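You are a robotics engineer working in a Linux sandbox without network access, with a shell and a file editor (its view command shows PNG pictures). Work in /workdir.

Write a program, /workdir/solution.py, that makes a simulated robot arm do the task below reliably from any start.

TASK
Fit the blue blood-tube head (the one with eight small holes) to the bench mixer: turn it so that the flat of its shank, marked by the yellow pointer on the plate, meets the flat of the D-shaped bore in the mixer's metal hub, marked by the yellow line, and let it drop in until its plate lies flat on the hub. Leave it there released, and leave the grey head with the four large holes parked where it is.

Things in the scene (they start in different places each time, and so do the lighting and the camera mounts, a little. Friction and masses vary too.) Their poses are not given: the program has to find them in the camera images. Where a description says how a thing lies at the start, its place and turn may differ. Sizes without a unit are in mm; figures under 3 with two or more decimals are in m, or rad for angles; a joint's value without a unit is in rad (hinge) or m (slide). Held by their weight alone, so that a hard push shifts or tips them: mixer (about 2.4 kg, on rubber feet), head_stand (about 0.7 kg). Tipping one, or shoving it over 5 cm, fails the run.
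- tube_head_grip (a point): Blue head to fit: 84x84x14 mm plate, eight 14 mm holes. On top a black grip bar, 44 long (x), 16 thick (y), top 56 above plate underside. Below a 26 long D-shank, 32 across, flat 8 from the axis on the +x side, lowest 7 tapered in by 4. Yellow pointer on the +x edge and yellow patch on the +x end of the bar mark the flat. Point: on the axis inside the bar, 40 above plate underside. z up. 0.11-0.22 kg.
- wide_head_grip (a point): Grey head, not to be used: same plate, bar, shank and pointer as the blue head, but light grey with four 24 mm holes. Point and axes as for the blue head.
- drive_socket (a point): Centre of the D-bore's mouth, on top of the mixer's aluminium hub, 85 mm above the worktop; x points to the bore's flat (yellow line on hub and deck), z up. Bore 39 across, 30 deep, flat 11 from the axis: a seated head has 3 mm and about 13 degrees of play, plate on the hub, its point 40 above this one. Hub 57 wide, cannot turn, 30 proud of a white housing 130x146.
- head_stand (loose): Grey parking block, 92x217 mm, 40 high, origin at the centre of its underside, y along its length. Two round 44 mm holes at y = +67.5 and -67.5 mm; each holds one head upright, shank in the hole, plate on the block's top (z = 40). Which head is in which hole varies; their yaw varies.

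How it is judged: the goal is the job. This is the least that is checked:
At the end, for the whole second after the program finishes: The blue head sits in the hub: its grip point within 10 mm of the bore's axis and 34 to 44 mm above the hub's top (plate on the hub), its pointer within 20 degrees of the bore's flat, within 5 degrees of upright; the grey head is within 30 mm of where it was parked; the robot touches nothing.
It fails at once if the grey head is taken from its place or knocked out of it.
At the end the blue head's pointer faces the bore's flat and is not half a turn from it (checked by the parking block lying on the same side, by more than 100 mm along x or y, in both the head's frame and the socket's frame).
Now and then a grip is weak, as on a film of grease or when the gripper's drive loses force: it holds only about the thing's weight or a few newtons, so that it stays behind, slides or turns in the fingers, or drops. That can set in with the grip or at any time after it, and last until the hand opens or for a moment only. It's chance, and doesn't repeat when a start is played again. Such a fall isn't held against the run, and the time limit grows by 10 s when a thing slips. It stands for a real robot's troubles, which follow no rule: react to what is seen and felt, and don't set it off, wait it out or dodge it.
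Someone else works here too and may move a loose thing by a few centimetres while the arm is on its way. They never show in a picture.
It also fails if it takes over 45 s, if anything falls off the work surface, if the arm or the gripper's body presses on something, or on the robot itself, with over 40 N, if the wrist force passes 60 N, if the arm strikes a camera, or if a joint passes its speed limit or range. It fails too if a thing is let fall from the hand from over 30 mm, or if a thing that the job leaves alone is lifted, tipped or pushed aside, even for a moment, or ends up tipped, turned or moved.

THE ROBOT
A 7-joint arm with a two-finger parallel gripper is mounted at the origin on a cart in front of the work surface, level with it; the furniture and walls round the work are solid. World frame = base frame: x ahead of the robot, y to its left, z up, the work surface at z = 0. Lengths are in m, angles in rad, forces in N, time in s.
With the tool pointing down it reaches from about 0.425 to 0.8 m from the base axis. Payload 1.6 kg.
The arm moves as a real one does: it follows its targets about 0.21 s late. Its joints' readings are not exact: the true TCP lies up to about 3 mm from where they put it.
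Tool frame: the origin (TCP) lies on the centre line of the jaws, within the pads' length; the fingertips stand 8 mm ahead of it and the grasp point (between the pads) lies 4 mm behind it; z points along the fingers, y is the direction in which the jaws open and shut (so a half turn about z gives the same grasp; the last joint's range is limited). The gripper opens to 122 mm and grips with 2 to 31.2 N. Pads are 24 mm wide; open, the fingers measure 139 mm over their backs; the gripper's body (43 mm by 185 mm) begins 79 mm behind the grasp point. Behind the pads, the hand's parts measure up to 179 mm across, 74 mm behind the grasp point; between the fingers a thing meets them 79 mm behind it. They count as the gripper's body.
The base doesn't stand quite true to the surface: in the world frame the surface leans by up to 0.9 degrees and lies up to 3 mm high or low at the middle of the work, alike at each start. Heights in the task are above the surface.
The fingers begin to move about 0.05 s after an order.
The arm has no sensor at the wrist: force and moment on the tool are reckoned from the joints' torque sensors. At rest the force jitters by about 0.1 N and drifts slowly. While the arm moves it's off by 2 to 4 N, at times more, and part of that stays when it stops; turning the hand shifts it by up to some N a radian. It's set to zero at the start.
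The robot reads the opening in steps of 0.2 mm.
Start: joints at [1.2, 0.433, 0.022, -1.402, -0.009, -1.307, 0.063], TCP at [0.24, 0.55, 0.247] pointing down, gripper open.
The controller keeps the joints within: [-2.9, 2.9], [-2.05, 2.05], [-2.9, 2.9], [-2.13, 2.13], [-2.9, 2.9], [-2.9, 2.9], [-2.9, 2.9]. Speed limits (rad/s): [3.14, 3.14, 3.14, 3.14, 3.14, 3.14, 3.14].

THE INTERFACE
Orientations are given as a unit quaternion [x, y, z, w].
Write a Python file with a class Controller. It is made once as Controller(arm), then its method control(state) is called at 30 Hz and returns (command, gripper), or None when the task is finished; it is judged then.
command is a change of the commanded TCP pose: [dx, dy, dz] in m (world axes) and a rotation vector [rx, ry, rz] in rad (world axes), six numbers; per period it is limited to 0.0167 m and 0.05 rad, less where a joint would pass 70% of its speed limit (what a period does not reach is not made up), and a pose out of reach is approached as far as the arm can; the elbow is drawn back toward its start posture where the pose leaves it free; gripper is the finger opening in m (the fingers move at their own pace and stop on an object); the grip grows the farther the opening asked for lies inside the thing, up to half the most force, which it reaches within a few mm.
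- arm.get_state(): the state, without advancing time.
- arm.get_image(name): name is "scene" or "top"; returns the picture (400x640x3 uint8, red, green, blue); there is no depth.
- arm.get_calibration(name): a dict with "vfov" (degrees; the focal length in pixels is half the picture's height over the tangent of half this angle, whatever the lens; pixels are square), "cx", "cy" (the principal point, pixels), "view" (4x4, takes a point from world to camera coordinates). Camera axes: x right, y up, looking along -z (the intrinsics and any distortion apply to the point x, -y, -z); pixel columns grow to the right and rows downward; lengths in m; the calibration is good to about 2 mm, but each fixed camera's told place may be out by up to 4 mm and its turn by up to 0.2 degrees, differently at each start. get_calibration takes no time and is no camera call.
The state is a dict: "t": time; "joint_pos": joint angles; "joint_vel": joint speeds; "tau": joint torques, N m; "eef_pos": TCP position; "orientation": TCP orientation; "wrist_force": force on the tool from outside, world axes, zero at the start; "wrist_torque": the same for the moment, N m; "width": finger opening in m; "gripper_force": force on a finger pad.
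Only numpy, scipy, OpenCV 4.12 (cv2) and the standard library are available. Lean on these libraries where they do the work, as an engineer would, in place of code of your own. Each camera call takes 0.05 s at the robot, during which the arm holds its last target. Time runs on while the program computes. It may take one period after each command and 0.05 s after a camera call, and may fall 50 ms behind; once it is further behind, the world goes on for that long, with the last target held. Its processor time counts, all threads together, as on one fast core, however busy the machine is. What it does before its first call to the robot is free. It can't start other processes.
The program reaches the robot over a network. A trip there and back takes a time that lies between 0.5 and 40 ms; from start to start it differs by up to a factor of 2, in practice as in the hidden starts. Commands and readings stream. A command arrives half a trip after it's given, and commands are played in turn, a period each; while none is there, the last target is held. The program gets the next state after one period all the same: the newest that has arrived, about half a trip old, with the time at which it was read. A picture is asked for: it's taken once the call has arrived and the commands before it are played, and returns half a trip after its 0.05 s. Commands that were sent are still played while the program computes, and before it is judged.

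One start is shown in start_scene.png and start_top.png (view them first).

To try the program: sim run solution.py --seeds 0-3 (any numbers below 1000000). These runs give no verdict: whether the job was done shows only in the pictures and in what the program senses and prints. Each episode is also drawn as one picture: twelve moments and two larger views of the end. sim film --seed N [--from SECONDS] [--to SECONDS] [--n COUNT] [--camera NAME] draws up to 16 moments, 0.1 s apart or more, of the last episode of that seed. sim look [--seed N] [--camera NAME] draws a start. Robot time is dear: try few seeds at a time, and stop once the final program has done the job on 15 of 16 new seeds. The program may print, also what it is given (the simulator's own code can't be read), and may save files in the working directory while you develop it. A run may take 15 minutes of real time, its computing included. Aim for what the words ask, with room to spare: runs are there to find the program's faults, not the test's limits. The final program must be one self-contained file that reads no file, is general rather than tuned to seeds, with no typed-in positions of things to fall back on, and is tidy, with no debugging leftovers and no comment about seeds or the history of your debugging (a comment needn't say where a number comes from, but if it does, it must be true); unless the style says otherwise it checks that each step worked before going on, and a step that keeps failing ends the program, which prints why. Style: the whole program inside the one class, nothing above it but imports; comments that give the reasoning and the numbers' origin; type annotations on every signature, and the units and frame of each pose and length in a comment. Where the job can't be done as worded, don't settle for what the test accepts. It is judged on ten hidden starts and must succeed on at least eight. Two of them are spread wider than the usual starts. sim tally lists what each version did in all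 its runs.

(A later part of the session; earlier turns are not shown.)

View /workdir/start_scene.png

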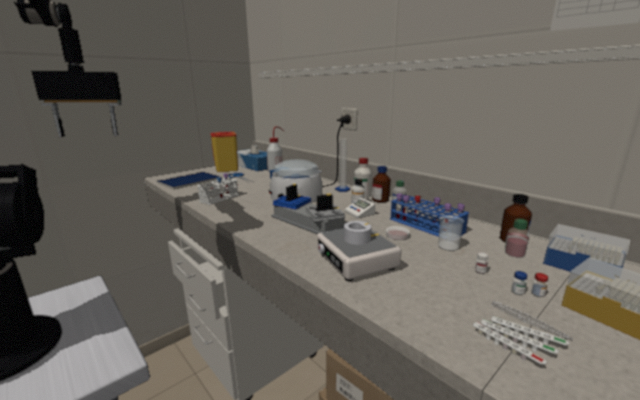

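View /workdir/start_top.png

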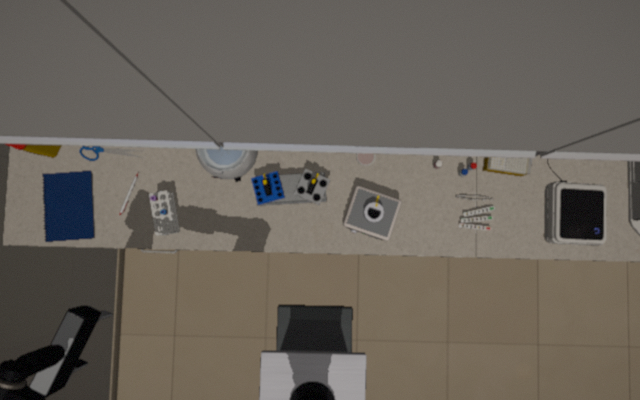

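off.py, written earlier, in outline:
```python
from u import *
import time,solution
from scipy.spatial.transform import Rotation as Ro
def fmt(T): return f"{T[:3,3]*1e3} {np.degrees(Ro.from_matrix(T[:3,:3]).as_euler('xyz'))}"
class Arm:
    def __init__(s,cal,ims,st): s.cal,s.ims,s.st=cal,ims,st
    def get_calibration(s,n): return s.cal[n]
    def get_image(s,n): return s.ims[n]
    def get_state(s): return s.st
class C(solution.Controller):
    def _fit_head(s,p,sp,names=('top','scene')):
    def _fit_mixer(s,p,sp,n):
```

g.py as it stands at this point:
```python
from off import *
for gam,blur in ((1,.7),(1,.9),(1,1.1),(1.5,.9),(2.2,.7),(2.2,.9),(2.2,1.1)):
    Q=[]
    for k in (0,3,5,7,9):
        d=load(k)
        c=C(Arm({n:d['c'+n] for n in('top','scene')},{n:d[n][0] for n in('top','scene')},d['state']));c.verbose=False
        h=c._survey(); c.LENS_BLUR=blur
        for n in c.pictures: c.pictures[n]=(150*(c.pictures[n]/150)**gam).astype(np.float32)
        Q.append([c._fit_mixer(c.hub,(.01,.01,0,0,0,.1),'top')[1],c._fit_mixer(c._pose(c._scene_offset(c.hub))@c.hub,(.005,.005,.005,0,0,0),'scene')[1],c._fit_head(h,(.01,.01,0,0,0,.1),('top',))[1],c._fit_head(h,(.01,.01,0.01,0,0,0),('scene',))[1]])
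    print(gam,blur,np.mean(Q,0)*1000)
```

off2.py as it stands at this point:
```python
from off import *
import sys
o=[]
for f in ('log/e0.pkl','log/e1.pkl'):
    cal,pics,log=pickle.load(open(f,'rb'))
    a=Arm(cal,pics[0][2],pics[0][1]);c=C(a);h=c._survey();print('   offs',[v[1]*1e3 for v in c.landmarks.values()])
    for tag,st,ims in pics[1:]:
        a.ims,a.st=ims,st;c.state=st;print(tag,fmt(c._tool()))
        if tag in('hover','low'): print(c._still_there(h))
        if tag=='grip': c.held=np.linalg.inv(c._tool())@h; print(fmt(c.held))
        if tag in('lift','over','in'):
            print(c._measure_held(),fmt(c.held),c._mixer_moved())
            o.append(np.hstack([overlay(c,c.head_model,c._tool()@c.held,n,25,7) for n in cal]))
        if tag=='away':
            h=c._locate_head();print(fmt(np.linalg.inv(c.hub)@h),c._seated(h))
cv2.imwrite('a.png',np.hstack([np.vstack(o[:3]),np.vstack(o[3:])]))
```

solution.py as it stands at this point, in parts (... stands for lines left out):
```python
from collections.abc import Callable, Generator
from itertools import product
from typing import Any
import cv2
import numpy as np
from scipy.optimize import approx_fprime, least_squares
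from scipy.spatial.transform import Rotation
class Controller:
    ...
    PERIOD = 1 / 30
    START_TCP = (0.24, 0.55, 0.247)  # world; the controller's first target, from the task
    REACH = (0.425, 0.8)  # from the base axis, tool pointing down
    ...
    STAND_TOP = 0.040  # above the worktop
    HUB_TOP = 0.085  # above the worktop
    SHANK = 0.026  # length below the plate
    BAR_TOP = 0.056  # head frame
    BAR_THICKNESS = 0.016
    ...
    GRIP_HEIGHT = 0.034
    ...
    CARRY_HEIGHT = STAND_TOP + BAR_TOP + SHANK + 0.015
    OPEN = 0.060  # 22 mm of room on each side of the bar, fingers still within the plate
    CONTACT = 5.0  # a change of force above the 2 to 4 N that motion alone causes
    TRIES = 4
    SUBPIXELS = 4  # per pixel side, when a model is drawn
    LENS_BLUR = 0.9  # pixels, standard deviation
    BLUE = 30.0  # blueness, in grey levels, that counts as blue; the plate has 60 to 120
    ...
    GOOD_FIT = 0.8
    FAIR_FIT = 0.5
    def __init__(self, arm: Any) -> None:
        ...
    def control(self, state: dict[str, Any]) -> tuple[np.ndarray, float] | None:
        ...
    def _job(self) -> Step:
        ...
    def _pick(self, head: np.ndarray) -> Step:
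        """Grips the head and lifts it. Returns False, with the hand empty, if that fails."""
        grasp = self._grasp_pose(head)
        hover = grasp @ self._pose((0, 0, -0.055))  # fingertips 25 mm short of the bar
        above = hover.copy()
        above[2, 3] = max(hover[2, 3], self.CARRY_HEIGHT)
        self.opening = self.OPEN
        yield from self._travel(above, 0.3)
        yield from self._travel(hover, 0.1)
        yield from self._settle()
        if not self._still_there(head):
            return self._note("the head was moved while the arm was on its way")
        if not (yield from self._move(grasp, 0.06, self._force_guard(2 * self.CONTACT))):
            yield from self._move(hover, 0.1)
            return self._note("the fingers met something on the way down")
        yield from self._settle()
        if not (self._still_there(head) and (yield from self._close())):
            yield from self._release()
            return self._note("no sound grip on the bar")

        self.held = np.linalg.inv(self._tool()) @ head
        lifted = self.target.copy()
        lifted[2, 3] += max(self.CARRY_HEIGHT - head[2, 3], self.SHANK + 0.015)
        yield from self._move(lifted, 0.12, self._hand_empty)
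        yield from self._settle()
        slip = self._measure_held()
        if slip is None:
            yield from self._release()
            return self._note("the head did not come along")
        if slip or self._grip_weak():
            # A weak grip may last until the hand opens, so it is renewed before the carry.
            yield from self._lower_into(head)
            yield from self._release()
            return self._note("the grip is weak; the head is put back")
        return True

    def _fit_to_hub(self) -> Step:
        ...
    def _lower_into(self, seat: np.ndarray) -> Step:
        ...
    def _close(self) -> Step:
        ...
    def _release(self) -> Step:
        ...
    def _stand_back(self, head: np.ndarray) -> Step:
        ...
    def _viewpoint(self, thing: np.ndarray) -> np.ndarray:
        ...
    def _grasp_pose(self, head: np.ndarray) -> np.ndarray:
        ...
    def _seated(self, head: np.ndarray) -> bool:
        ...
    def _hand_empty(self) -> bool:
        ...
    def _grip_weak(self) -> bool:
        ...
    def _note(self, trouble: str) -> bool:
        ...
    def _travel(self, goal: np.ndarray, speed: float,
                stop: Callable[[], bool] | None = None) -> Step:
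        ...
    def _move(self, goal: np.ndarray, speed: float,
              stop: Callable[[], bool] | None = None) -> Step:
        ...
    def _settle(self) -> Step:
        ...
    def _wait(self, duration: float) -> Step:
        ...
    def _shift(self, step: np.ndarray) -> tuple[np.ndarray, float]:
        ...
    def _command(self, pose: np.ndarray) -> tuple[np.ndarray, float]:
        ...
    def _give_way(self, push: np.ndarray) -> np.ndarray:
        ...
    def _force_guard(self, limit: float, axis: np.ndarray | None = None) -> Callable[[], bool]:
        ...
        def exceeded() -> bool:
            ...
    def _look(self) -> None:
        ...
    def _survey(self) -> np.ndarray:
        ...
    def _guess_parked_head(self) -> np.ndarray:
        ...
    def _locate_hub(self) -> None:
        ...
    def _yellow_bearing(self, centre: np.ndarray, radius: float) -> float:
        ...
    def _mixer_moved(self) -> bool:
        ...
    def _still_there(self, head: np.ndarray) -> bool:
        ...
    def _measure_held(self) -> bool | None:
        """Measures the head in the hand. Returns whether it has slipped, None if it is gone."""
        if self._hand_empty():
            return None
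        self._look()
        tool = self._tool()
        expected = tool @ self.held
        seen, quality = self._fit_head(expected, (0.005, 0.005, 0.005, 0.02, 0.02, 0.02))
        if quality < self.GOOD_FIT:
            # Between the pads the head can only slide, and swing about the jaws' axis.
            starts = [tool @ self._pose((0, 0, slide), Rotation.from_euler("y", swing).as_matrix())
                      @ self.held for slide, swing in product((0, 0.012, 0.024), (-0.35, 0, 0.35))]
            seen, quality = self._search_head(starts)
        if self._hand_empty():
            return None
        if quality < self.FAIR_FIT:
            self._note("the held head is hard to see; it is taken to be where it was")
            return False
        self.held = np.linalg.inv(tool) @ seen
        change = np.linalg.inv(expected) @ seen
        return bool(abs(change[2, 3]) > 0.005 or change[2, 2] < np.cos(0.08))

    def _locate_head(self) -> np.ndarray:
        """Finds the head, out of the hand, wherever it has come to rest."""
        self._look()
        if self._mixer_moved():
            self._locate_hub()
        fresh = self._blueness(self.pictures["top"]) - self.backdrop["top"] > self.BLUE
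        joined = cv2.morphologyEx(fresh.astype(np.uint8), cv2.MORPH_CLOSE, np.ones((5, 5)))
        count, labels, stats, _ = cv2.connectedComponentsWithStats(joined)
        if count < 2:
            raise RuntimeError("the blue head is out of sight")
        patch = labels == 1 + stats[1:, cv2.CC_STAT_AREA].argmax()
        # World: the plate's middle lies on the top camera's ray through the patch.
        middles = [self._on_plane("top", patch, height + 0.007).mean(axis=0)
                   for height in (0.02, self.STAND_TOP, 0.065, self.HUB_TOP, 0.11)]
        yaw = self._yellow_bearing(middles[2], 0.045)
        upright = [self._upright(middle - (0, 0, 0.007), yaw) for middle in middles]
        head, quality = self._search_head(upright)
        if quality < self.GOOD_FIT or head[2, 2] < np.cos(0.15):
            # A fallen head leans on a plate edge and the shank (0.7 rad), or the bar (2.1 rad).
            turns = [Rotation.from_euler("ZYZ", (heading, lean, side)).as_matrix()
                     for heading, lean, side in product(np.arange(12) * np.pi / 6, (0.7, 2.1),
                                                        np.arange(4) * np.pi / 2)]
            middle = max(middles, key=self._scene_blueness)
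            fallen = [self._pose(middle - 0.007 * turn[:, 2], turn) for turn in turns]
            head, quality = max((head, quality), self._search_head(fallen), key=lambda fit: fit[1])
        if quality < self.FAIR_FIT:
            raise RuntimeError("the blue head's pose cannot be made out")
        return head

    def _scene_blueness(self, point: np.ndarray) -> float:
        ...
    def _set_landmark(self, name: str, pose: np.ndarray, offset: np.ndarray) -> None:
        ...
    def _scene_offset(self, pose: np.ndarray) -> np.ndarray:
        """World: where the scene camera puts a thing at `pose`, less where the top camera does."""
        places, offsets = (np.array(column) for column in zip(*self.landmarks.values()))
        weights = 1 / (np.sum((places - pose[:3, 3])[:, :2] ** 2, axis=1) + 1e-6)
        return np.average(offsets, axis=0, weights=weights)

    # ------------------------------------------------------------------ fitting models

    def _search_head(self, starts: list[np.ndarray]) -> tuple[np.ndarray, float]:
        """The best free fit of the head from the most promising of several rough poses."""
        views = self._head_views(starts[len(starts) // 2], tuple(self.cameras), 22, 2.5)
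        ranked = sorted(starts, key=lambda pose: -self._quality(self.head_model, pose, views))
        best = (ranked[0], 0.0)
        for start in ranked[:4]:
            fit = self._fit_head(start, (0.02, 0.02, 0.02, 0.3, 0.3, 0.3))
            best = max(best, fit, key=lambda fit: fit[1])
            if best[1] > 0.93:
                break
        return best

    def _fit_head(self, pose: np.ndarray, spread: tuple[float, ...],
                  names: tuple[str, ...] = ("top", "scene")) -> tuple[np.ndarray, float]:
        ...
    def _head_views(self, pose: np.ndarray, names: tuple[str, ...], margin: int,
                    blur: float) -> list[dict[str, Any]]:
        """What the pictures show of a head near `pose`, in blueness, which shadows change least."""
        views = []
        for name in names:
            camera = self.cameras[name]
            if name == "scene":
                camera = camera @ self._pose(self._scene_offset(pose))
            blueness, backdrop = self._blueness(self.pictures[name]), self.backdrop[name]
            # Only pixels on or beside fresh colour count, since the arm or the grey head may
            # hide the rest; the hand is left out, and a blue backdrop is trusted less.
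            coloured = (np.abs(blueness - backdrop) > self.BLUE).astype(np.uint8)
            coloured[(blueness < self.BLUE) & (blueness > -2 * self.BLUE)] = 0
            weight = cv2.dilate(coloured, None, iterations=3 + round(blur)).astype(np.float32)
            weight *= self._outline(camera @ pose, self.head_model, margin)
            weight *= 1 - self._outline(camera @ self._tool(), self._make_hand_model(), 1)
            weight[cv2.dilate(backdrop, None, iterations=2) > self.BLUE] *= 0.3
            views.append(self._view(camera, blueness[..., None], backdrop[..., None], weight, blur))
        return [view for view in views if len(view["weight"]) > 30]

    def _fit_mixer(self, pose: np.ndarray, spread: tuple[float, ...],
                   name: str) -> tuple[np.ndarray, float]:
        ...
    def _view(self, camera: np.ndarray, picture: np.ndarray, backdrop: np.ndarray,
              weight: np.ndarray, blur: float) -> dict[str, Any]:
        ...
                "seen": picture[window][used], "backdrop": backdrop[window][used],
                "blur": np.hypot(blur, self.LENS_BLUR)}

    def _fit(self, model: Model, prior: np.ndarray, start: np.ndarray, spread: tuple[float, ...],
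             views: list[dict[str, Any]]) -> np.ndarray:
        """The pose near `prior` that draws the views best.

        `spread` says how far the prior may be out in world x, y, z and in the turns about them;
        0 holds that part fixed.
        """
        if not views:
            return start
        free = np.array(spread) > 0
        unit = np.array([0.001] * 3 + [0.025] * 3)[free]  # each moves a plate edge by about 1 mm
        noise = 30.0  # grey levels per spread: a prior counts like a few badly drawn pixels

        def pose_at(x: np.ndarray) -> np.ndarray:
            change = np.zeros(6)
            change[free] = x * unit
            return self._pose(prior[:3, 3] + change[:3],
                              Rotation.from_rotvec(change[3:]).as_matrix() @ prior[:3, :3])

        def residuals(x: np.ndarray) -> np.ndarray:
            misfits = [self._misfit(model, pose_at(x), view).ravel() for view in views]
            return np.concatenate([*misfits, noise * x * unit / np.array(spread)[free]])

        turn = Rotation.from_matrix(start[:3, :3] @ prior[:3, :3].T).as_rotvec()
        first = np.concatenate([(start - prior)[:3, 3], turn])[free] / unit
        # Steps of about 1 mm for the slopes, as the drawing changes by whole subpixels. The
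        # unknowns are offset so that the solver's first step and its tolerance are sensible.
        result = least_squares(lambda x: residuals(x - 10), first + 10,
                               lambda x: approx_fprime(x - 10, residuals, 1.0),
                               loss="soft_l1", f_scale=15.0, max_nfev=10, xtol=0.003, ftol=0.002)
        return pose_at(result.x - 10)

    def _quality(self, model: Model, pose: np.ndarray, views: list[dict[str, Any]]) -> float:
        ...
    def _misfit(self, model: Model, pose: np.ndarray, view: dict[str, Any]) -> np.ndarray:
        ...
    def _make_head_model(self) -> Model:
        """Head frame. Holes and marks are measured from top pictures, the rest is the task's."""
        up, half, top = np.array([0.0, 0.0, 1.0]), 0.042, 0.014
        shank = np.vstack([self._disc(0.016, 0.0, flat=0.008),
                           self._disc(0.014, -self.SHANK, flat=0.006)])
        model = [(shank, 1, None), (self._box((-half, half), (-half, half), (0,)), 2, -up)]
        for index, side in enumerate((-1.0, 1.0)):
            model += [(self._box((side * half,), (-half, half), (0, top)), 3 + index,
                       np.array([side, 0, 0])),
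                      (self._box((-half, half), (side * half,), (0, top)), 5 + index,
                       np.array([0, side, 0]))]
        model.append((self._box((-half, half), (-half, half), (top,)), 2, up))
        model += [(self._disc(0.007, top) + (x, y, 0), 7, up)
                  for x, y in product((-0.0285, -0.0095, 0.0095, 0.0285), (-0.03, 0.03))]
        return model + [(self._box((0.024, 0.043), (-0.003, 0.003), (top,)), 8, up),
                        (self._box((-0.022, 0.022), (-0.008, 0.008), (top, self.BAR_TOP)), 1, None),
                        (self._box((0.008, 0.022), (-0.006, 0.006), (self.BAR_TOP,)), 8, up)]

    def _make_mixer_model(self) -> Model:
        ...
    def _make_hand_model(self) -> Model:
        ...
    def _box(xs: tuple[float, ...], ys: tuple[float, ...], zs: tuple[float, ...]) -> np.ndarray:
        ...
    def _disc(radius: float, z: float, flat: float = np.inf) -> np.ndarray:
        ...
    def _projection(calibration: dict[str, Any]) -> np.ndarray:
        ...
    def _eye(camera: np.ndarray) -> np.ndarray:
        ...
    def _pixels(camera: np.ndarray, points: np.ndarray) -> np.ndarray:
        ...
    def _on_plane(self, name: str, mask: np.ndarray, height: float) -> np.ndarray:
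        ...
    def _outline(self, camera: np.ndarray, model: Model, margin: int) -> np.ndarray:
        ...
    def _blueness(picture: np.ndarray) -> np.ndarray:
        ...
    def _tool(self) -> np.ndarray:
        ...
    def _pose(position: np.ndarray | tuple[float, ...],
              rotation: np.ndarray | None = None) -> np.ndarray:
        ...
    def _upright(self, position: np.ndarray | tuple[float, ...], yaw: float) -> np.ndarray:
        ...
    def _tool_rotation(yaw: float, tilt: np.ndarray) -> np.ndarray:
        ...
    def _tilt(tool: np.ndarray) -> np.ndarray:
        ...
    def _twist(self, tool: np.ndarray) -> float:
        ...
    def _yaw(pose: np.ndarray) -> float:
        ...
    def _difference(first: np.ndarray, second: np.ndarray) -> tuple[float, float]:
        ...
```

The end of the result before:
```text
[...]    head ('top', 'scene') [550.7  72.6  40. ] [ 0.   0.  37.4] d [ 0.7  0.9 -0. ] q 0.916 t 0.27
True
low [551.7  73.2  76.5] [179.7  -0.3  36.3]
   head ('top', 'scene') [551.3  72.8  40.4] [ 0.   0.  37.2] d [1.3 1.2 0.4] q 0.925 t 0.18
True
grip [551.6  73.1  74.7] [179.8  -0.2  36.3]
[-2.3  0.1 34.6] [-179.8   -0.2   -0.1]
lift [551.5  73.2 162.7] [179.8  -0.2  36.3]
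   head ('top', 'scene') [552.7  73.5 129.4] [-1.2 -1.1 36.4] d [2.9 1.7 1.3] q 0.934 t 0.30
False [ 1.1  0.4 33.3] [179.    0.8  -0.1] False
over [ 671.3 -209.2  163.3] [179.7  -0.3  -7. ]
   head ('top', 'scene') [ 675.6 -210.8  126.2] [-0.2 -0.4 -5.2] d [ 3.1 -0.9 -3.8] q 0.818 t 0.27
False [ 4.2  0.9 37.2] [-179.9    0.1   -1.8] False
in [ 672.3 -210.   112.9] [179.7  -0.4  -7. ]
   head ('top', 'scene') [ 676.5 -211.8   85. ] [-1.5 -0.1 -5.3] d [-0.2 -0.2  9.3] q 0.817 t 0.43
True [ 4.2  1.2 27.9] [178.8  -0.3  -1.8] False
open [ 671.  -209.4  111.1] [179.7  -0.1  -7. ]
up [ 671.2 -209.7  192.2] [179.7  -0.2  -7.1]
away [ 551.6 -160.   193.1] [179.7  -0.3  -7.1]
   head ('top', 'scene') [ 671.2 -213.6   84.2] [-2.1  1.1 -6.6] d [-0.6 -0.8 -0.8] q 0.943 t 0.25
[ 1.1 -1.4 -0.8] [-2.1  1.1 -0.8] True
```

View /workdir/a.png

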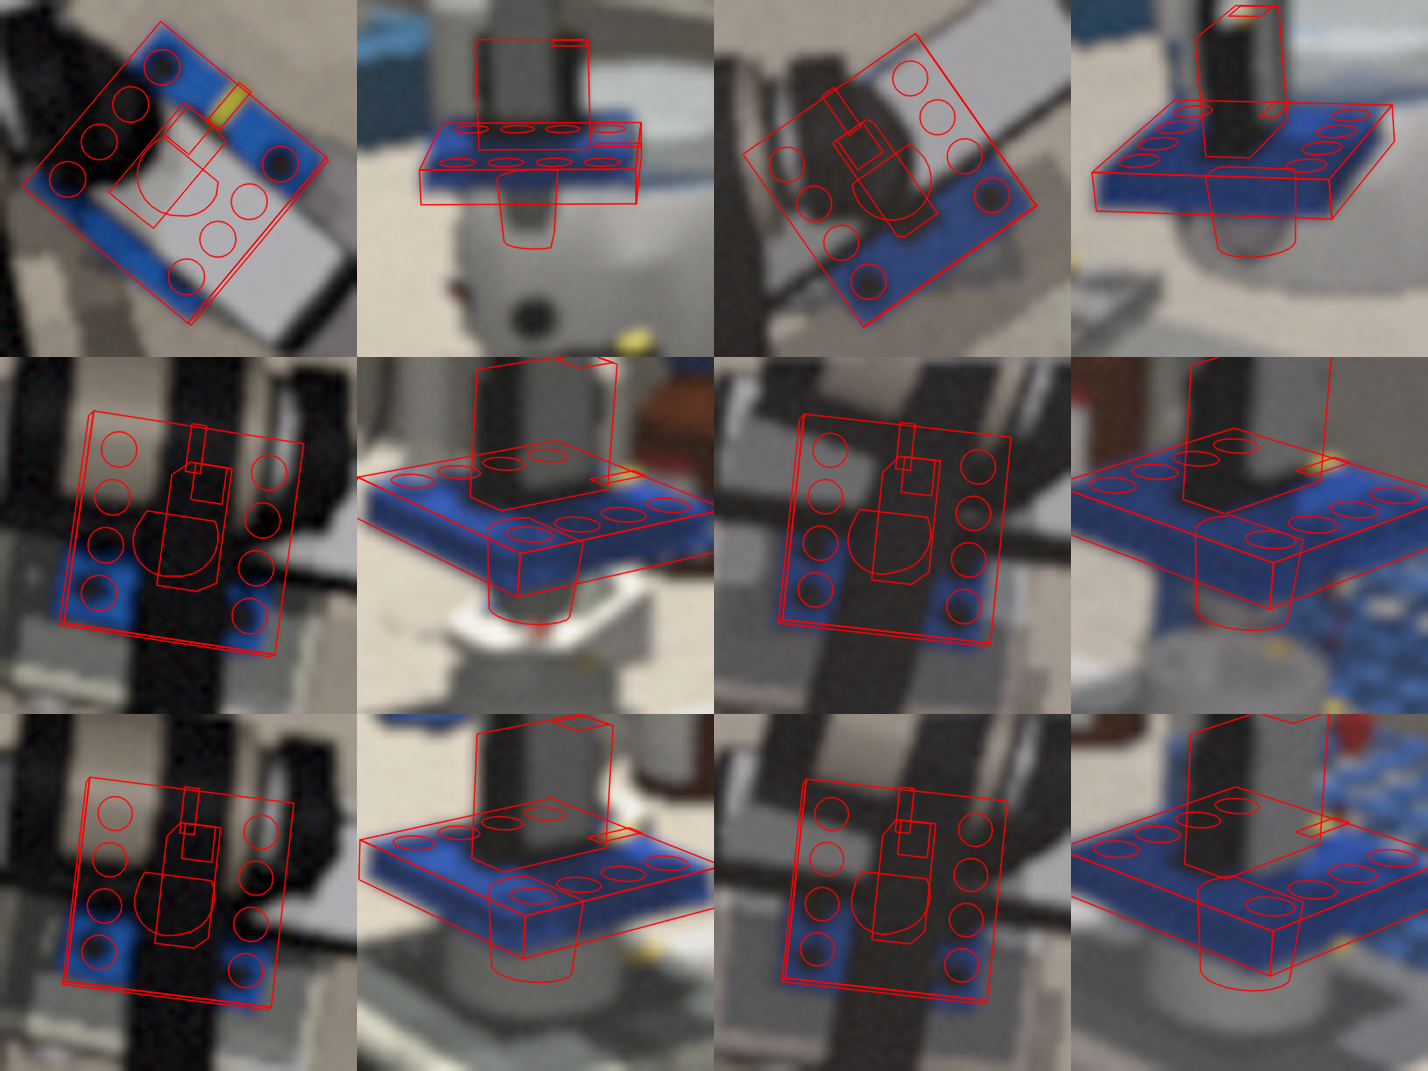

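```bash
cd /workdir; python3 - <<'E'
s=open('solution.py').read()
def rep(a,b):
    global s
    assert s.count(a)==1,a
    s=s.replace(a,b)
rep('''            return self._pose(prior[:3, 3] + change[:3],
                              Rotation.from_rotvec(change[3:]).as_matrix() @ prior[:3, :3])
''','''            return prior @ self._pose(change[:3], Rotation.from_rotvec(change[3:]).as_matrix())
''')
rep('''        turn = Rotation.from_matrix(start[:3, :3] @ prior[:3, :3].T).as_rotvec()
        first = np.concatenate([(start - prior)[:3, 3], turn])[free] / unit
''','''        lead = np.linalg.inv(prior) @ start
        first = np.r_[lead[:3, 3], Rotation.from_matrix(lead[:3, :3]).as_rotvec()][free] / unit
''')
rep('''in world x, y, z and in the turns about them;
        0 holds that part fixed.''','''along the thing's own x, y, z and in the turns
        about them; 0 holds that part fixed.''')
rep('''            weight[cv2.dilate(backdrop''','''            if not blur:
                # Once the pose is close, a gap in the plate wider than a hole is something in front.
                gaps = self._outline(camera @ pose, self.head_model, 0) & (blueness < self.BLUE)
                weight *= 1 - cv2.dilate(cv2.erode(gaps, None, iterations=3), None, iterations=5)
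            weight[cv2.dilate(backdrop''')
rep('''        self.held = np.linalg.inv(self._tool()) @ head
''','''        # The jaws square the bar to themselves, but leave it where it was along them.
        self.held = np.linalg.inv(self._tool()) @ head
        self.held[:3, :3] = grasp[:3, :3].T @ head[:3, :3]
''')
rep('''        seen, quality = self._fit_head(expected, (0.005, 0.005, 0.005, 0.02, 0.02, 0.02))
        if quality < self.GOOD_FIT:
            # Between the pads the head can only slide, and swing about the jaws' axis.
''','''        # Between the pads the head can only slide, and swing about the jaws' axis; the freedom
        # across the jaws takes up the error between the cameras and the arm.
        seen, quality = self._fit_head(expected, (0.004, 0.004, 0.004, 0, 0.02, 0))
        if quality < self.GOOD_FIT:
''')
rep("seen, quality = self._search_head(starts)","seen, quality = self._search_head(starts, (0.01, 0.004, 0.01, 0, 0.2, 0), 2)")
rep("self._search_head(upright)","self._search_head(upright, anywhere, 2)")
rep("self._search_head(fallen), key=lambda fit: fit[1])","self._search_head(fallen, anywhere, 5),\n                                key=lambda fit: fit[1])")
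rep("        upright = [","        anywhere = (0.02, 0.02, 0.02, 0.3, 0.3, 0.3)\n        upright = [")
rep('''starts: list[np.ndarray]) -> tuple[np.ndarray, float]:
        """The best free fit of the head from the most promising of several rough poses."""''','''starts: list[np.ndarray], spread: tuple[float, ...],
                     count: int) -> tuple[np.ndarray, float]:
        """The best fit of the head from the `count` most promising of several rough poses."""''')
rep("ranked[:4]","ranked[:count]")
rep("self._fit_head(start, (0.02, 0.02, 0.02, 0.3, 0.3, 0.3))","self._fit_head(start, spread)")
rep('''made out")
        return head''','''made out")
        # A tilt within the fit's own error of about 2 degrees is no reason to tilt the hand.
        level = head[2, 2] > np.cos(np.radians(4.5))
        return self._upright(head[:3, 3], self._yaw(head)) if level else head''')
open('solution.py','w').write(s)
E
sed -i "s/c.held=np.linalg.inv(c._tool())@h; /c.held=np.linalg.inv(c._tool())@h; c.held[:3,:3]=np.diag([1.,-1,-1]);/" off2.py
OMP_NUM_THREADS=1 python3 off2.py;  python3 -c "
import pickle,numpy as np
np.set_printoptions(suppress=True,linewidth=200)
cal,pics,log=pickle.load(open('log/e1.pkl','rb'))
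for st,p,w in log[::3]:
  if 10<st['t']<13:  print('%.2f'%st['t'],np.round(p*1e3,1),np.round((st['eef_pos']-p)*1e3,1),np.round(st['wrist_force'],1),np.round(st['wrist_torque'],2),round(st['width']*1e3,1),round(st['gripper_force'],1))
"
```

View /workdir/a.png

```text
   mixer top [ 613.  -130.6   85. ] [  0.    0.  -12.4] d [ 1.3 -0.7  0. ] q 0.959 t 0.18
   mixer scene [ 612.  -129.8   84.1] [  0.    0.  -12.4] d [-1.1  0.8 -0.9] q 0.921 t 0.21
   head ('top',) [612.  158.3  40. ] [  0.    0.  -40.6] d [-0.1  0.3  0. ] q 0.933 t 0.11
   head ('scene',) [619.4 164.9  35.7] [  0.    0.  -40.6] d [ 7.4  6.5 -4.3] q 0.934 t 0.15
   offs [array([-1.1,  0.8, -0.8]), array([ 0.3, -0.9, -1.6])]
hover [613.3 160.3 142.7] [179.7  -0.2 -41.3]
   head ('top', 'scene') [612.1 158.3  37.6] [  0.    0.  -40.1] d [ 0.2 -0.  -2.4] q 0.918 t 0.31
True
low [613.6 159.6  75.7] [179.7  -0.3 -41.4]
   head ('top', 'scene') [612.5 158.3  37.5] [  0.    0.  -40.4] d [ 0.5 -0.  -2.5] q 0.922 t 0.19
True
grip [613.6 159.6  76.3] [179.7  -0.3 -41.4]
[-0.5  1.9 36.3] [180.   0.   0.]
lift [613.6 159.6 162.7] [179.7  -0.3 -41.4]
   head ('top', 'scene') [614.2 160.  130.4] [ -0.3  -0.4 -41.4] d [2.3 1.7 3.9] q 0.908 t 0.33
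False [ 0.1 -0.9 32.4] [180.    0.1   0. ] False
over [ 614.4 -128.2  164.2] [179.8  -0.3 -12.8]
   head ('top', 'scene') [ 617.7 -125.4  130.4] [ -0.2   0.9 -12.8] d [ 2.9  2.1 -1.4] q 0.917 t 0.22
False [ 2.4 -3.6 33.8] [180.   -1.1   0. ] False
in [ 614.1 -130.8  119.6] [179.6  -0.4 -12.9]
   head ('top', 'scene') [ 617.5 -127.4   85. ] [ -0.4   0.4 -12.9] d [ 0.1  0.7 -0.7] q 0.888 t 0.25
False [ 2.4 -4.3 34.5] [180.   -0.8   0. ] False
open [ 615.6 -126.5  113.4] [179.8  -0.3 -12.5]
up [ 614.8 -128.6  193. ] [179.7  -0.2 -12.8]
away [495.1 -79.2 193.7] [179.7  -0.3 -12.8]
   head ('top', 'scene') [ 615.2 -128.3   85.4] [ -1.7   0.4 -13. ] d [-0.8  0.1  0.4] q 0.942 t 0.49
[1.7 2.8 0.4] [ 0.   0.  -0.5] True
   mixer top [ 670.1 -212.    85. ] [ 0.   0.  -5.7] d [1.9 0.1 0. ] q 0.936 t 0.21
   mixer scene [ 651.8 -219.6   98.5] [ 0.   0.  -5.7] d [-18.3  -7.7  13.5] q 0.673 t 0.30
   head ('top',) [549.9  71.7  40. ] [ 0.   0.  36.4] d [-0.2 -0.2  0. ] q 0.959 t 0.15
   head ('scene',) [555.8  76.9  34.9] [ 0.   0.  36.4] d [ 5.9  5.2 -5.1] q 0.951 t 0.16
   offs [array([-0.4,  3.9,  4. ]), array([0.2, 1.4, 3. ])]
hover [551.1  73.8 143.6] [179.8  -0.3  36.4]
   head ('top', 'scene') [551.3  73.1  39.2] [ 0.   0.  36.8] d [ 1.4  1.5 -0.8] q 0.934 t 0.27
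True
low [551.7  73.2  76.5] [179.7  -0.3  36.3]
   head ('top', 'scene') [551.6  73.1  39.8] [ 0.   0.  36.8] d [ 1.6  1.5 -0.2] q 0.943 t 0.29
True
grip [551.6  73.1  74.7] [179.8  -0.2  36.3]
[-2.4  0.  34.6] [180.   0.   0.]
lift [551.5  73.2 162.7] [179.8  -0.2  36.3]
   head ('top', 'scene') [552.6  73.8 128.6] [-0.2 -0.8 36.3] d [2.8 2.1 0.5] q 0.934 t 0.24
False [ 1.1  0.  34.1] [180.    0.5   0. ] False
over [ 671.3 -209.2  163.3] [179.7  -0.3  -7. ]
   head ('top', 'scene') [ 676.  -210.   125.9] [-0.3 -0.4 -7. ] d [ 3.4 -0.5 -3.3] q 0.910 t 0.38
False [ 4.6  0.  37.4] [180.    0.1   0. ] False
in [ 672.3 -210.   112.9] [179.7  -0.4  -7. ]
   head ('top', 'scene') [ 676.2 -210.5   84.6] [-0.3  0.5 -7. ] d [-0.8  0.3  9.1] q 0.912 t 0.41
True [ 3.8 -0.1 28.3] [180.   -0.9   0. ] False
open [ 671.  -209.4  111.1] [179.7  -0.1  -7. ]
up [ 671.2 -209.7  192.2] [179.7  -0.2  -7.1]
away [ 551.6 -160.   193.1] [179.7  -0.3  -7.1]
   head ('top', 'scene') [ 671.1 -213.5   84.6] [-2.1  0.8 -6.7] d [-0.7 -0.7 -0.4] q 0.943 t 0.40
[ 1.1 -1.4 -0.4] [ 0.   0.  -0.9] True
10.04 [ 669.8 -211.3  141.1] [1.6 1.5 8.5] [ 1.4 -2.  -0.4] [-0.44 -0.08  0.44] 16.0 15.6
10.14 [ 669.8 -211.3  139. ] [1.6 1.5 9. ] [ 1.1 -2.1  0.3] [-0.55  0.09  0.4 ] 16.0 15.6
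10.24 [ 669.8 -211.3  136.9] [1.6 1.4 9.5] [ 1.3 -2.5  0.4] [-0.58  0.04  0.47] 16.0 15.6
10.34 [ 669.8 -211.3  134.8] [ 1.7  1.4 10. ] [ 0.9 -2.7  0.3] [-0.59  0.08  0.45] 16.0 15.6
10.44 [ 669.8 -211.3  132.7] [ 1.7  1.4 10.1] [ 0.6 -2.9  0.4] [-0.63  0.14  0.41] 16.0 15.6
10.54 [ 669.8 -211.3  130.6] [0.6 1.6 9.4] [ 1.1 -2.8  0.4] [-0.63  0.07  0.49] 16.0 15.6
10.64 [ 669.8 -211.3  128.5] [0.5 1.7 8.7] [ 0.3 -3.   0.8] [-0.74  0.24  0.43] 16.0 15.6
10.74 [ 669.8 -211.3  126.4] [0.9 1.5 8.4] [-0.6 -2.6  1. ] [-0.69  0.42  0.25] 16.0 15.6
10.84 [ 669.8 -211.3  124.3] [1.  1.4 8.1] [-0.1 -2.9  0.8] [-0.72  0.31  0.34] 16.0 15.6
10.94 [ 669.8 -211.3  122.2] [1.1 1.4 8.1] [-0.8 -3.4  0.5] [-0.74  0.36  0.31] 16.0 15.6
11.04 [ 669.8 -211.3  120.1] [1.2 1.4 8. ] [-0.8 -3.4  0.6] [-0.74  0.37  0.33] 16.0 15.6
11.14 [ 669.8 -211.3  118. ] [1.2 1.3 8. ] [-0.3 -3.6  0.2] [-0.72  0.26  0.41] 16.0 15.6
11.24 [ 669.8 -211.3  115.9] [1.2 1.3 8. ] [-0.1 -3.9  0.7] [-0.84  0.29  0.5 ] 16.0 15.6
11.34 [ 669.8 -211.3  113.8] [2.  1.3 8.4] [ 0.6 -3.4  2.9] [-0.81  0.24  0.48] 16.0 15.6
11.44 [ 669.8 -211.3  111.7] [ 2.3  1.3 10.2] [-0.2 -3.2  4.5] [-0.78  0.29  0.49] 16.0 15.6
11.54 [ 669.8 -211.3  109.6] [ 2.7  1.2 10. ] [ 0.8 -3.3  4.2] [-0.81  0.11  0.53] 16.0 15.6
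11.64 [ 669.8 -211.3  109.6] [2.6 1.2 7.3] [ 1.  -3.8  3.9] [-0.84  0.07  0.59] 16.0 15.6
11.74 [ 669.8 -211.3  109.6] [2.6 1.2 5.2] [ 1.1 -3.4  4.4] [-0.86  0.1   0.57] 16.0 15.6
11.84 [ 669.8 -211.3  109.6] [2.6 1.2 4.3] [ 1.2 -3.4  4.2] [-0.83  0.07  0.57] 16.0 15.6
11.94 [ 669.8 -211.3  109.6] [2.6 1.2 3.8] [ 1.  -3.5  4.2] [-0.83  0.08  0.57] 16.0 15.6
12.04 [ 669.8 -211.3  109.6] [2.6 1.2 3.5] [ 0.9 -3.2  4.3] [-0.8   0.12  0.51] 16.0 15.6
12.14 [ 669.8 -211.3  109.6] [2.5 1.3 3.3] [ 1.1 -3.7  4. ] [-0.84  0.05  0.53] 16.0 15.6
12.37 [ 669.8 -211.3  109.6] [1.3 1.8 2.3] [ 1.2 -4.3  2.6] [-0.93  0.12  0.7 ] 18.1 0.0
12.47 [ 669.8 -211.3  109.6] [0.2 2.8 2.1] [ 0.8 -4.8  2.5] [-0.9   0.09  0.64] 34.1 0.0
12.57 [ 669.8 -211.3  109.6] [0.7 4.3 1.8] [ 1.4 -5.3  2. ] [-0.97  0.01  0.78] 53.0 0.0
12.67 [ 669.8 -211.3  109.6] [1.2 5.8 1.6] [ 1.3 -5.4  1.2] [-0.92 -0.07  0.84] 59.2 0.0
12.77 [ 669.8 -211.3  109.6] [1.5 6.2 1.6] [ 1.9 -4.5  2.3] [-0.79 -0.17  0.89] 59.9 0.9
12.87 [ 669.8 -211.3  109.6] [1.5 5.2 1.6] [ 1.5 -2.8  1.2] [-0.48 -0.19  0.69] 59.9 0.4
12.97 [ 669.8 -211.3  109.6] [1.3 3.2 1.6] [ 1.9 -3.2  0.7] [-0.51 -0.24  0.65] 59.9 0.0
```

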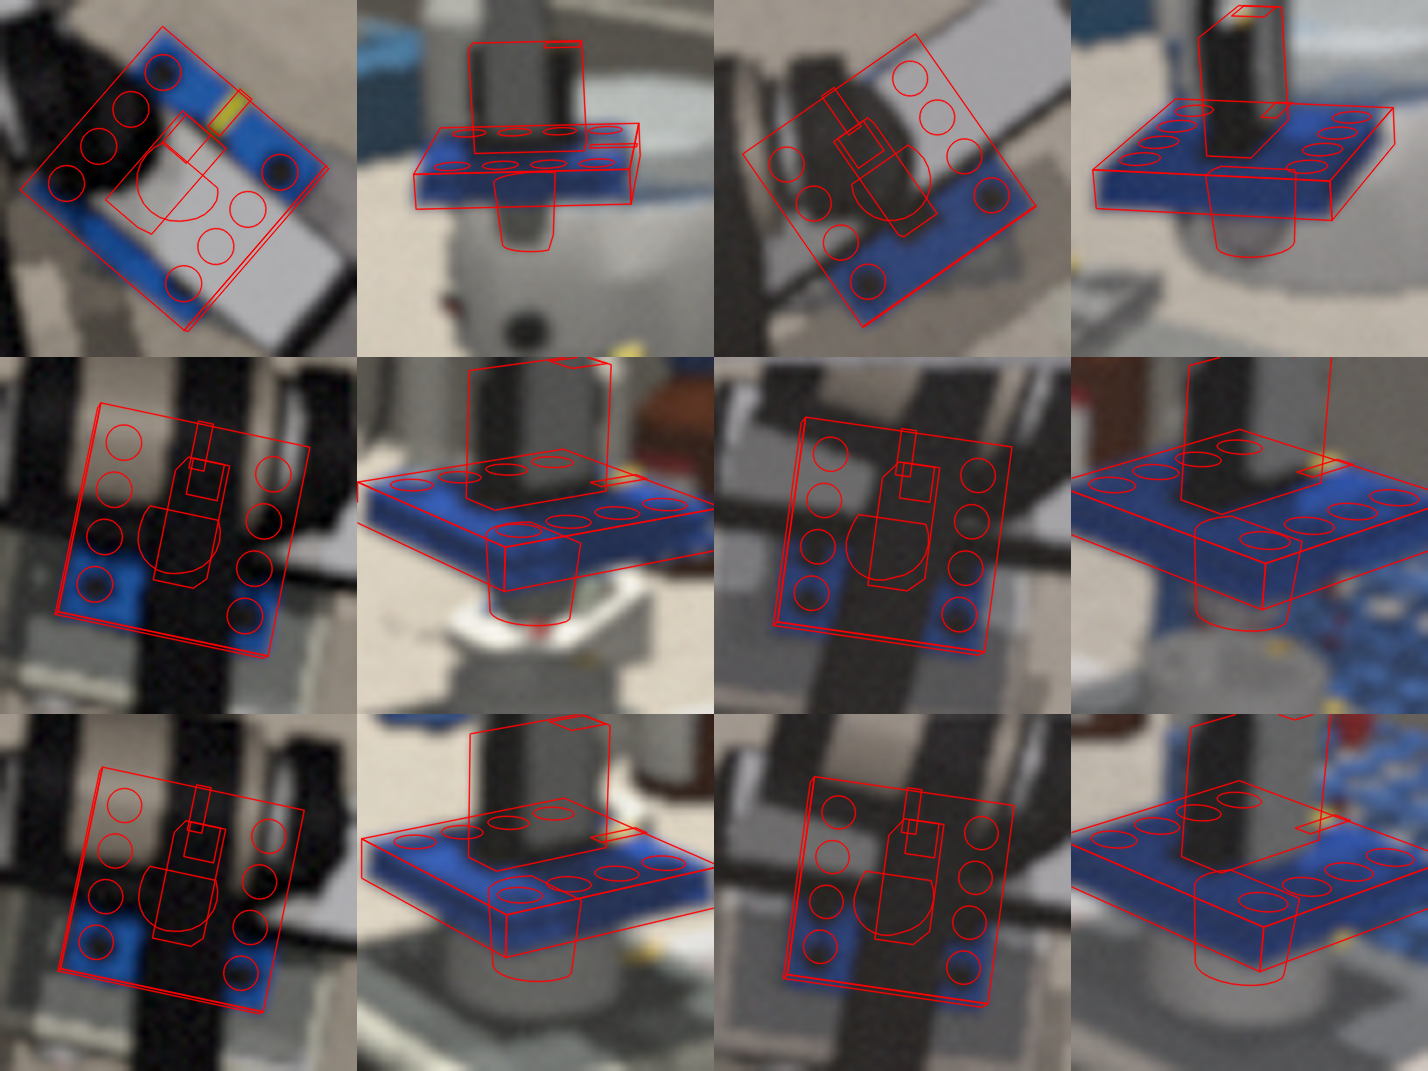

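```bash
cd /workdir; cat > g.py <<'E'
from off import *
import re
src=open('solution.py').read()
for half in (.042,.0416,.0412,.0408):
    ns={};exec(src.replace('0.042, 0.014',f'{half}, 0.014'),ns);K=ns['Controller']
    W=[];T=[]
    for k in (0,1,3,5,6,7,9):
        d=load(k)
        c=K(Arm({n:d['c'+n] for n in('top','scene')},{n:d[n][0] for n in('top','scene')},d['state']))
        h=c._survey(); r=h[:3,3]-c._eye(c.cameras['scene']);r/=np.linalg.norm(r)
        s,q=c._fit_head(h,(.02,.02,.02,0,0,0),('scene',));W.append((s-h)[:3,3]@r*1e3);T.append([q,c._fit_head(h,(.01,.01,0,0,0,.1),('top',))[1]])
    print(half,np.array(W),np.mean(T,0)*1000)
    for f in ('log/e0.pkl','log/e1.pkl'):
        cal,pics,log=pickle.load(open(f,'rb'))
        a=Arm(cal,pics[0][2],pics[0][1]);c=K(a);h=c._survey();P={t:(st,im) for t,st,im in pics}
        a.st,a.ims=P['away'];g=c._locate_head();o=[]
        for t,ref in(('hover',h),('low',h),('open',g),('up',g)):
            a.st,a.ims=P[t];c._look();o.append((c._fit_head(ref,(.004,.004,.004,0,.02,0))[0]-ref)[:3,3]*1e3)
        print('    ',*o)
E
OMP_NUM_THREADS=1 python3 g.py
```

```text
0.042 [ 3.1  7.3 10.5  1.  20.9 11.3 22. ] [942.2 946. ]
     [ 0.   0.7 -1.5] [ 0.9  0.3 -2.6] [ 1.4  0.8 -0.2] [ 2.1  0.7 -0.3]
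     [ 1.1  0.9 -0.9] [ 1.   0.5 -0.8] [ 3.6 -1.1  0.8] [ 3.6 -0.5  0.2]
0.0416 [ 9.1  4.   8.7  0.  17.2 -4.6 -0.8] [947.4 951.8]
     [ 0.6  0.5 -0.6] [ 0.6  0.3 -1.1] [ 1.8  1.1 -0.4] [1.  0.3 0.2]
     [ 0.7  0.8 -0.4] [ 0.9  0.8 -0.5] [ 2.1 -1.4  0.7] [ 2.5 -0.2 -0.2]
0.0412 [-3.4  4.1 20.7  1.8  6.3 13.2 12.6] [958.5 954.8]
     [ 0.4  0.3 -1.1] [ 0.6  0.1 -1. ] [1.2 0.6 0. ] [1.1 0.5 0. ]
     [ 0.8  0.7 -0.5] [ 0.7  0.6 -0.2] [ 1.7 -0.8  0.4] [ 2.   0.  -0.5]
0.0408 [ 8.3  2.1 25.1  0.9  1.8 10.   1.3] [963.2 954.7]
     [ 0.6  0.5 -1.3] [ 0.7  0.5 -1.9] [0.9 0.5 0.1] [0.7 0.4 0.3]
     [ 0.6  0.5 -0.2] [ 0.7  0.5 -0.2] [ 1.5 -0.4  0.5] [ 1.5 -0.2 -0.1]
```

```bash
cd /workdir; python3 - <<'E'
s=open('solution.py').read()
def rep(a,b):
    global s
    assert s.count(a)==1,a
    s=s.replace(a,b)
rep("        up, half, top = np.array([0.0, 0.0, 1.0]), 0.042, 0.014\n","        # Drawn 1 mm smaller all round than it is, the plate matches its pictures best.\n        up, half, top = np.array([0.0, 0.0, 1.0]), 0.041, 0.014\n")
rep("abs(change[2, 3]) > 0.005 or","change[2, 3] < -0.006 or")
open('solution.py','w').write(s)
E
cat > devtail.py <<'E'

import pickle as _pk, time as _tm, os as _os
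_Base=Controller
np.set_printoptions(suppress=True,precision=1,linewidth=200)
def _fmt(T): return f"{T[:3,3]*1e3} {np.degrees(Rotation.from_matrix(T[:3,:3]).as_euler('xyz'))}"
class Controller(_Base):
    def __init__(s,arm):
        s.L=[];s.P=[];s.cal={n:arm.get_calibration(n) for n in('top','scene')};s.id='%06d'%(int(abs(s.cal['top']['view'][0][3])*1e9)%1000000)+'_%d'%(_tm.time_ns()%1000);print('id',s.id)
        super().__init__(arm)
    def dump(s): _pk.dump((s.cal,s.P,s.L),open(f'/workdir/log/r{s.id}.pkl','wb'))
    def control(s,st):
        s.L.append((st,s.target.copy(),s.opening))
        try: r=super().control(st)
        except Exception: s.dump();raise
        if r is None: s.dump()
        return r
    def _look(s):
        super()._look();s.P.append((s.state,{n:p.astype(np.uint8) for n,p in s.pictures.items()},s.held.copy()))
    def _survey(s):
        h=super()._survey();print('head',_fmt(h),'hub',_fmt(s.hub));return h
    def _fit_head(s,p,sp,names=('top','scene')):
        r=super()._fit_head(p,sp,names)
        if len(names)==2: print(' %.1f look%d'%(s.state['t'],len(s.P)-1),_fmt(r[0]),'d',(r[0]-p)[:3,3]*1e3,'q %.2f'%r[1])
        return r
    def _close(s):
        p=s.target.copy();n=len(s.L);r=yield from super()._close();F=np.array([l[0]['wrist_force'] for l in s.L[n:]])
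        print(' %.1f close'%s.state['t'],r,(s.target-p)[:3,3]*1e3,'Fmax',np.abs(F-F[0]).max(0),round(s.state['gripper_force'],1));return r
    def _lower_into(s,seat):
        n=len(s.L);r=yield from super()._lower_into(seat);F=np.array([l[0]['wrist_force'] for l in s.L[n:]])
        print(' %.1f lower gap %.1f'%(s.state['t'],r*1e3),'Fmax',np.abs(F-F[0]).max(0),'Fend',F[-1]-F[0]);return r
    def _seated(s,h):
        print(' rel',_fmt(np.linalg.inv(s.hub)@h));return super()._seated(h)
E
cat solution.py devtail.py > dev.py; sim run dev.py --seeds 10-13
```

```text
seed 10: ran (15.82 s, 0.31 s of it while the program computed)
  peaks (forces smoothed over 0.04 s; joint_speed as a share of its limit): {'wrist_N': 4.16, 'joint_speed': 0.2}
  printed:
    id 425074_335
    head [525.3 247.8  40. ] [  0.    0.  -14.2] hub [ 567.7 -121.9   85. ] [  0.    0.  -16.1]
     2.7 look1 [525.5 247.9  39.6] [  0.    0.  -14.1] d [ 0.2  0.2 -0.4] q 0.93
     4.2 look2 [525.5 248.1  39.5] [  0.    0.  -14.3] d [ 0.2  0.4 -0.5] q 0.95
     5.5 close True [0. 0. 0.] Fmax [1.2 0.7 2.6] 15.6
     6.9 look3 [526.1 249.6 136.8] [ -0.   -1.4 -14.1] d [0.3 1.3 0.1] q 0.97
     9.1 look4 [ 567.7 -118.4  134.3] [  0.    1.8 -15.9] d [ 0.4  2.5 -2.3] q 0.95
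     11.6 lower gap 0.4 Fmax [1.9 1.6 5.5] Fend [-0.5  0.9  5.5]
     14.4 look5 [ 566.5 -122.4   85.1] [ -1.3  -0.6 -16.2] d [-0.7  0.   0.1] q 0.96
     rel [-1.  -0.8  0.1] [ 0.   0.  -0.1]
    The blue head is seated, at 14.4 s.
seed 11: ran (16.89 s, 0.39 s of it while the program computed)
  peaks (forces smoothed over 0.04 s; joint_speed as a share of its limit): {'wrist_N': 8.72, 'joint_speed': 0.19}
  printed:
    id 993633_17
    head [577.5 272.   40. ] [  0.    0.  -14.9] hub [ 594.7 -238.8   85. ] [  0.    0.  -21.6]
     2.8 look1 [577.4 272.   40.7] [  0.   0. -15.] d [-0.1  0.1  0.7] q 0.95
     4.3 look2 [577.8 272.2  40.1] [  0.   0. -15.] d [0.4 0.2 0.1] q 0.95
     5.6 close True [0. 0. 0.] Fmax [0.8 0.5 2. ] 15.6
     7.0 look3 [577.6 269.2 137.8] [ -0.   -1.1 -14.8] d [ 0.2 -2.5  1.2] q 0.96
     9.7 look4 [ 597.3 -236.7  132.9] [  0.    0.7 -21.3] d [ 2.7  1.  -3.6] q 0.95
     12.6 lower gap 0.7 Fmax [2.4 2.4 9.7] Fend [ 1.4 -1.3  9.2]
     15.5 look5 [ 594.  -238.2   85.9] [ -0.8  -2.  -22. ] d [-0.3  0.2  0.9] q 0.95
     rel [-0.9  0.3  0.9] [ 0.   0.  -0.4]
    The blue head is seated, at 15.5 s.
seed 12: ran (25.54 s, 0.55 s of it while the program computed)
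  peaks (forces smoothed over 0.04 s; joint_speed as a share of its limit): {'wrist_N': 7.65, 'joint_speed': 0.24}
  printed:
    id 851488_530
    head [552.8 226.8  40. ] [ 0.   0.  14.2] hub [ 691.2 -119.9   85. ] [  0.   0. -15.]
     2.8 look1 [553.7 226.5  40.1] [ 0.   0.  13.9] d [ 0.9 -0.3  0.1] q 0.95
     4.3 look2 [554.2 226.8  39.4] [ 0.   0.  13.7] d [ 1.4  0.  -0.6] q 0.95
     5.5 close True [0. 0. 0.] Fmax [0.5 0.6 1.8] 13.5
    At 7.5 s: the head did not come along.
     9.4 look3 [551.8 230.   39.6] [ 0.8 -1.1 15.1] d [ 0.6  0.3 -0.4] q 0.95
     rel [-225.   302.1  -45.4] [ 0.   0.  30.1]
     11.7 look4 [552.3 228.9  39.6] [ 0.   0.  14.3] d [ 0.4 -1.2  0. ] q 0.95
     13.3 look5 [552.5 229.1  39.4] [ 0.   0.  14.3] d [ 0.6 -1.  -0.2] q 0.95
     14.5 close True [0. 0. 0.] Fmax [0.5 1.  1.8] 15.6
     15.9 look6 [552.6 229.4 139.9] [ 0.1 -0.2 15.1] d [ 0.4 -0.7  2.6] q 0.96
     18.1 look7 [ 690.6 -115.1  131.5] [  0.   -0.2 -14.7] d [-0.4  3.6 -5.3] q 0.91
     21.1 lower gap -0.5 Fmax [2.4 2.2 9.5] Fend [1.4 1.8 9.2]
     24.1 look8 [ 690.6 -119.6   84.1] [ -1.2  -1.3 -15.5] d [-0.3  0.1 -0.9] q 0.96
     rel [-0.6  0.2 -0.9] [ 0.   0.  -0.6]
    The blue head is seated, at 24.1 s.
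seed 13: ran (20.39 s, 0.54 s of it while the program computed)
  peaks (forces smoothed over 0.04 s; joint_speed as a share of its limit): {'wrist_N': 9.36, 'joint_speed': 0.17}; upsets: ['mixer was moved 32 mm at 7.8 s']
  printed:
    id 837874_825
    head [571.6 342.9  40. ] [ 0.   0.  27.4] hub [636.4 -25.3  85. ] [  0.    0.  -10.8]
     2.6 look1 [571.9 343.4  38.5] [ 0.   0.  27.7] d [ 0.3  0.5 -1.5] q 0.85
     4.2 look2 [573.  343.2  39.5] [ 0.   0.  28.1] d [ 1.4  0.3 -0.5] q 0.89
     5.5 close True [0. 0. 0.] Fmax [0.4 0.5 1.7] 15.5
     6.9 look3 [572.9 342.  138.5] [-0.   1.4 27.5] d [ 0.6 -1.2 -0.2] q 0.89
     9.1 look4 [637.  -21.  136.5] [  0.   -1.7 -10.6] d [1.1 3.3 0. ] q 0.92
    At 9.1 s: the mixer was moved.
     13.3 look6 [618.6 -51.1 135.7] [  0.   -0.3 -10.9] d [ 0.2  0.3 -0.7] q 0.96
     16.1 lower gap 1.2 Fmax [2.9 2.5 8.4] Fend [0.7 2.2 8.1]
     19.0 look7 [617.9 -51.8  85.6] [ -0.9  -0.4 -11. ] d [-1.8 -0.3  0.6] q 0.95
     rel [-1.   0.2  0.6] [0.  0.  0.1]
    The blue head is seated, at 19.0 s.
seed 10 drawn, picture: /workdir/pics/film_16_10.png
seed 11 drawn, picture: /workdir/pics/film_16_11.png
seed 12 drawn, picture: /workdir/pics/film_16_12.png
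seed 13 drawn, picture: /workdir/pics/film_16_13.png
4 run
```

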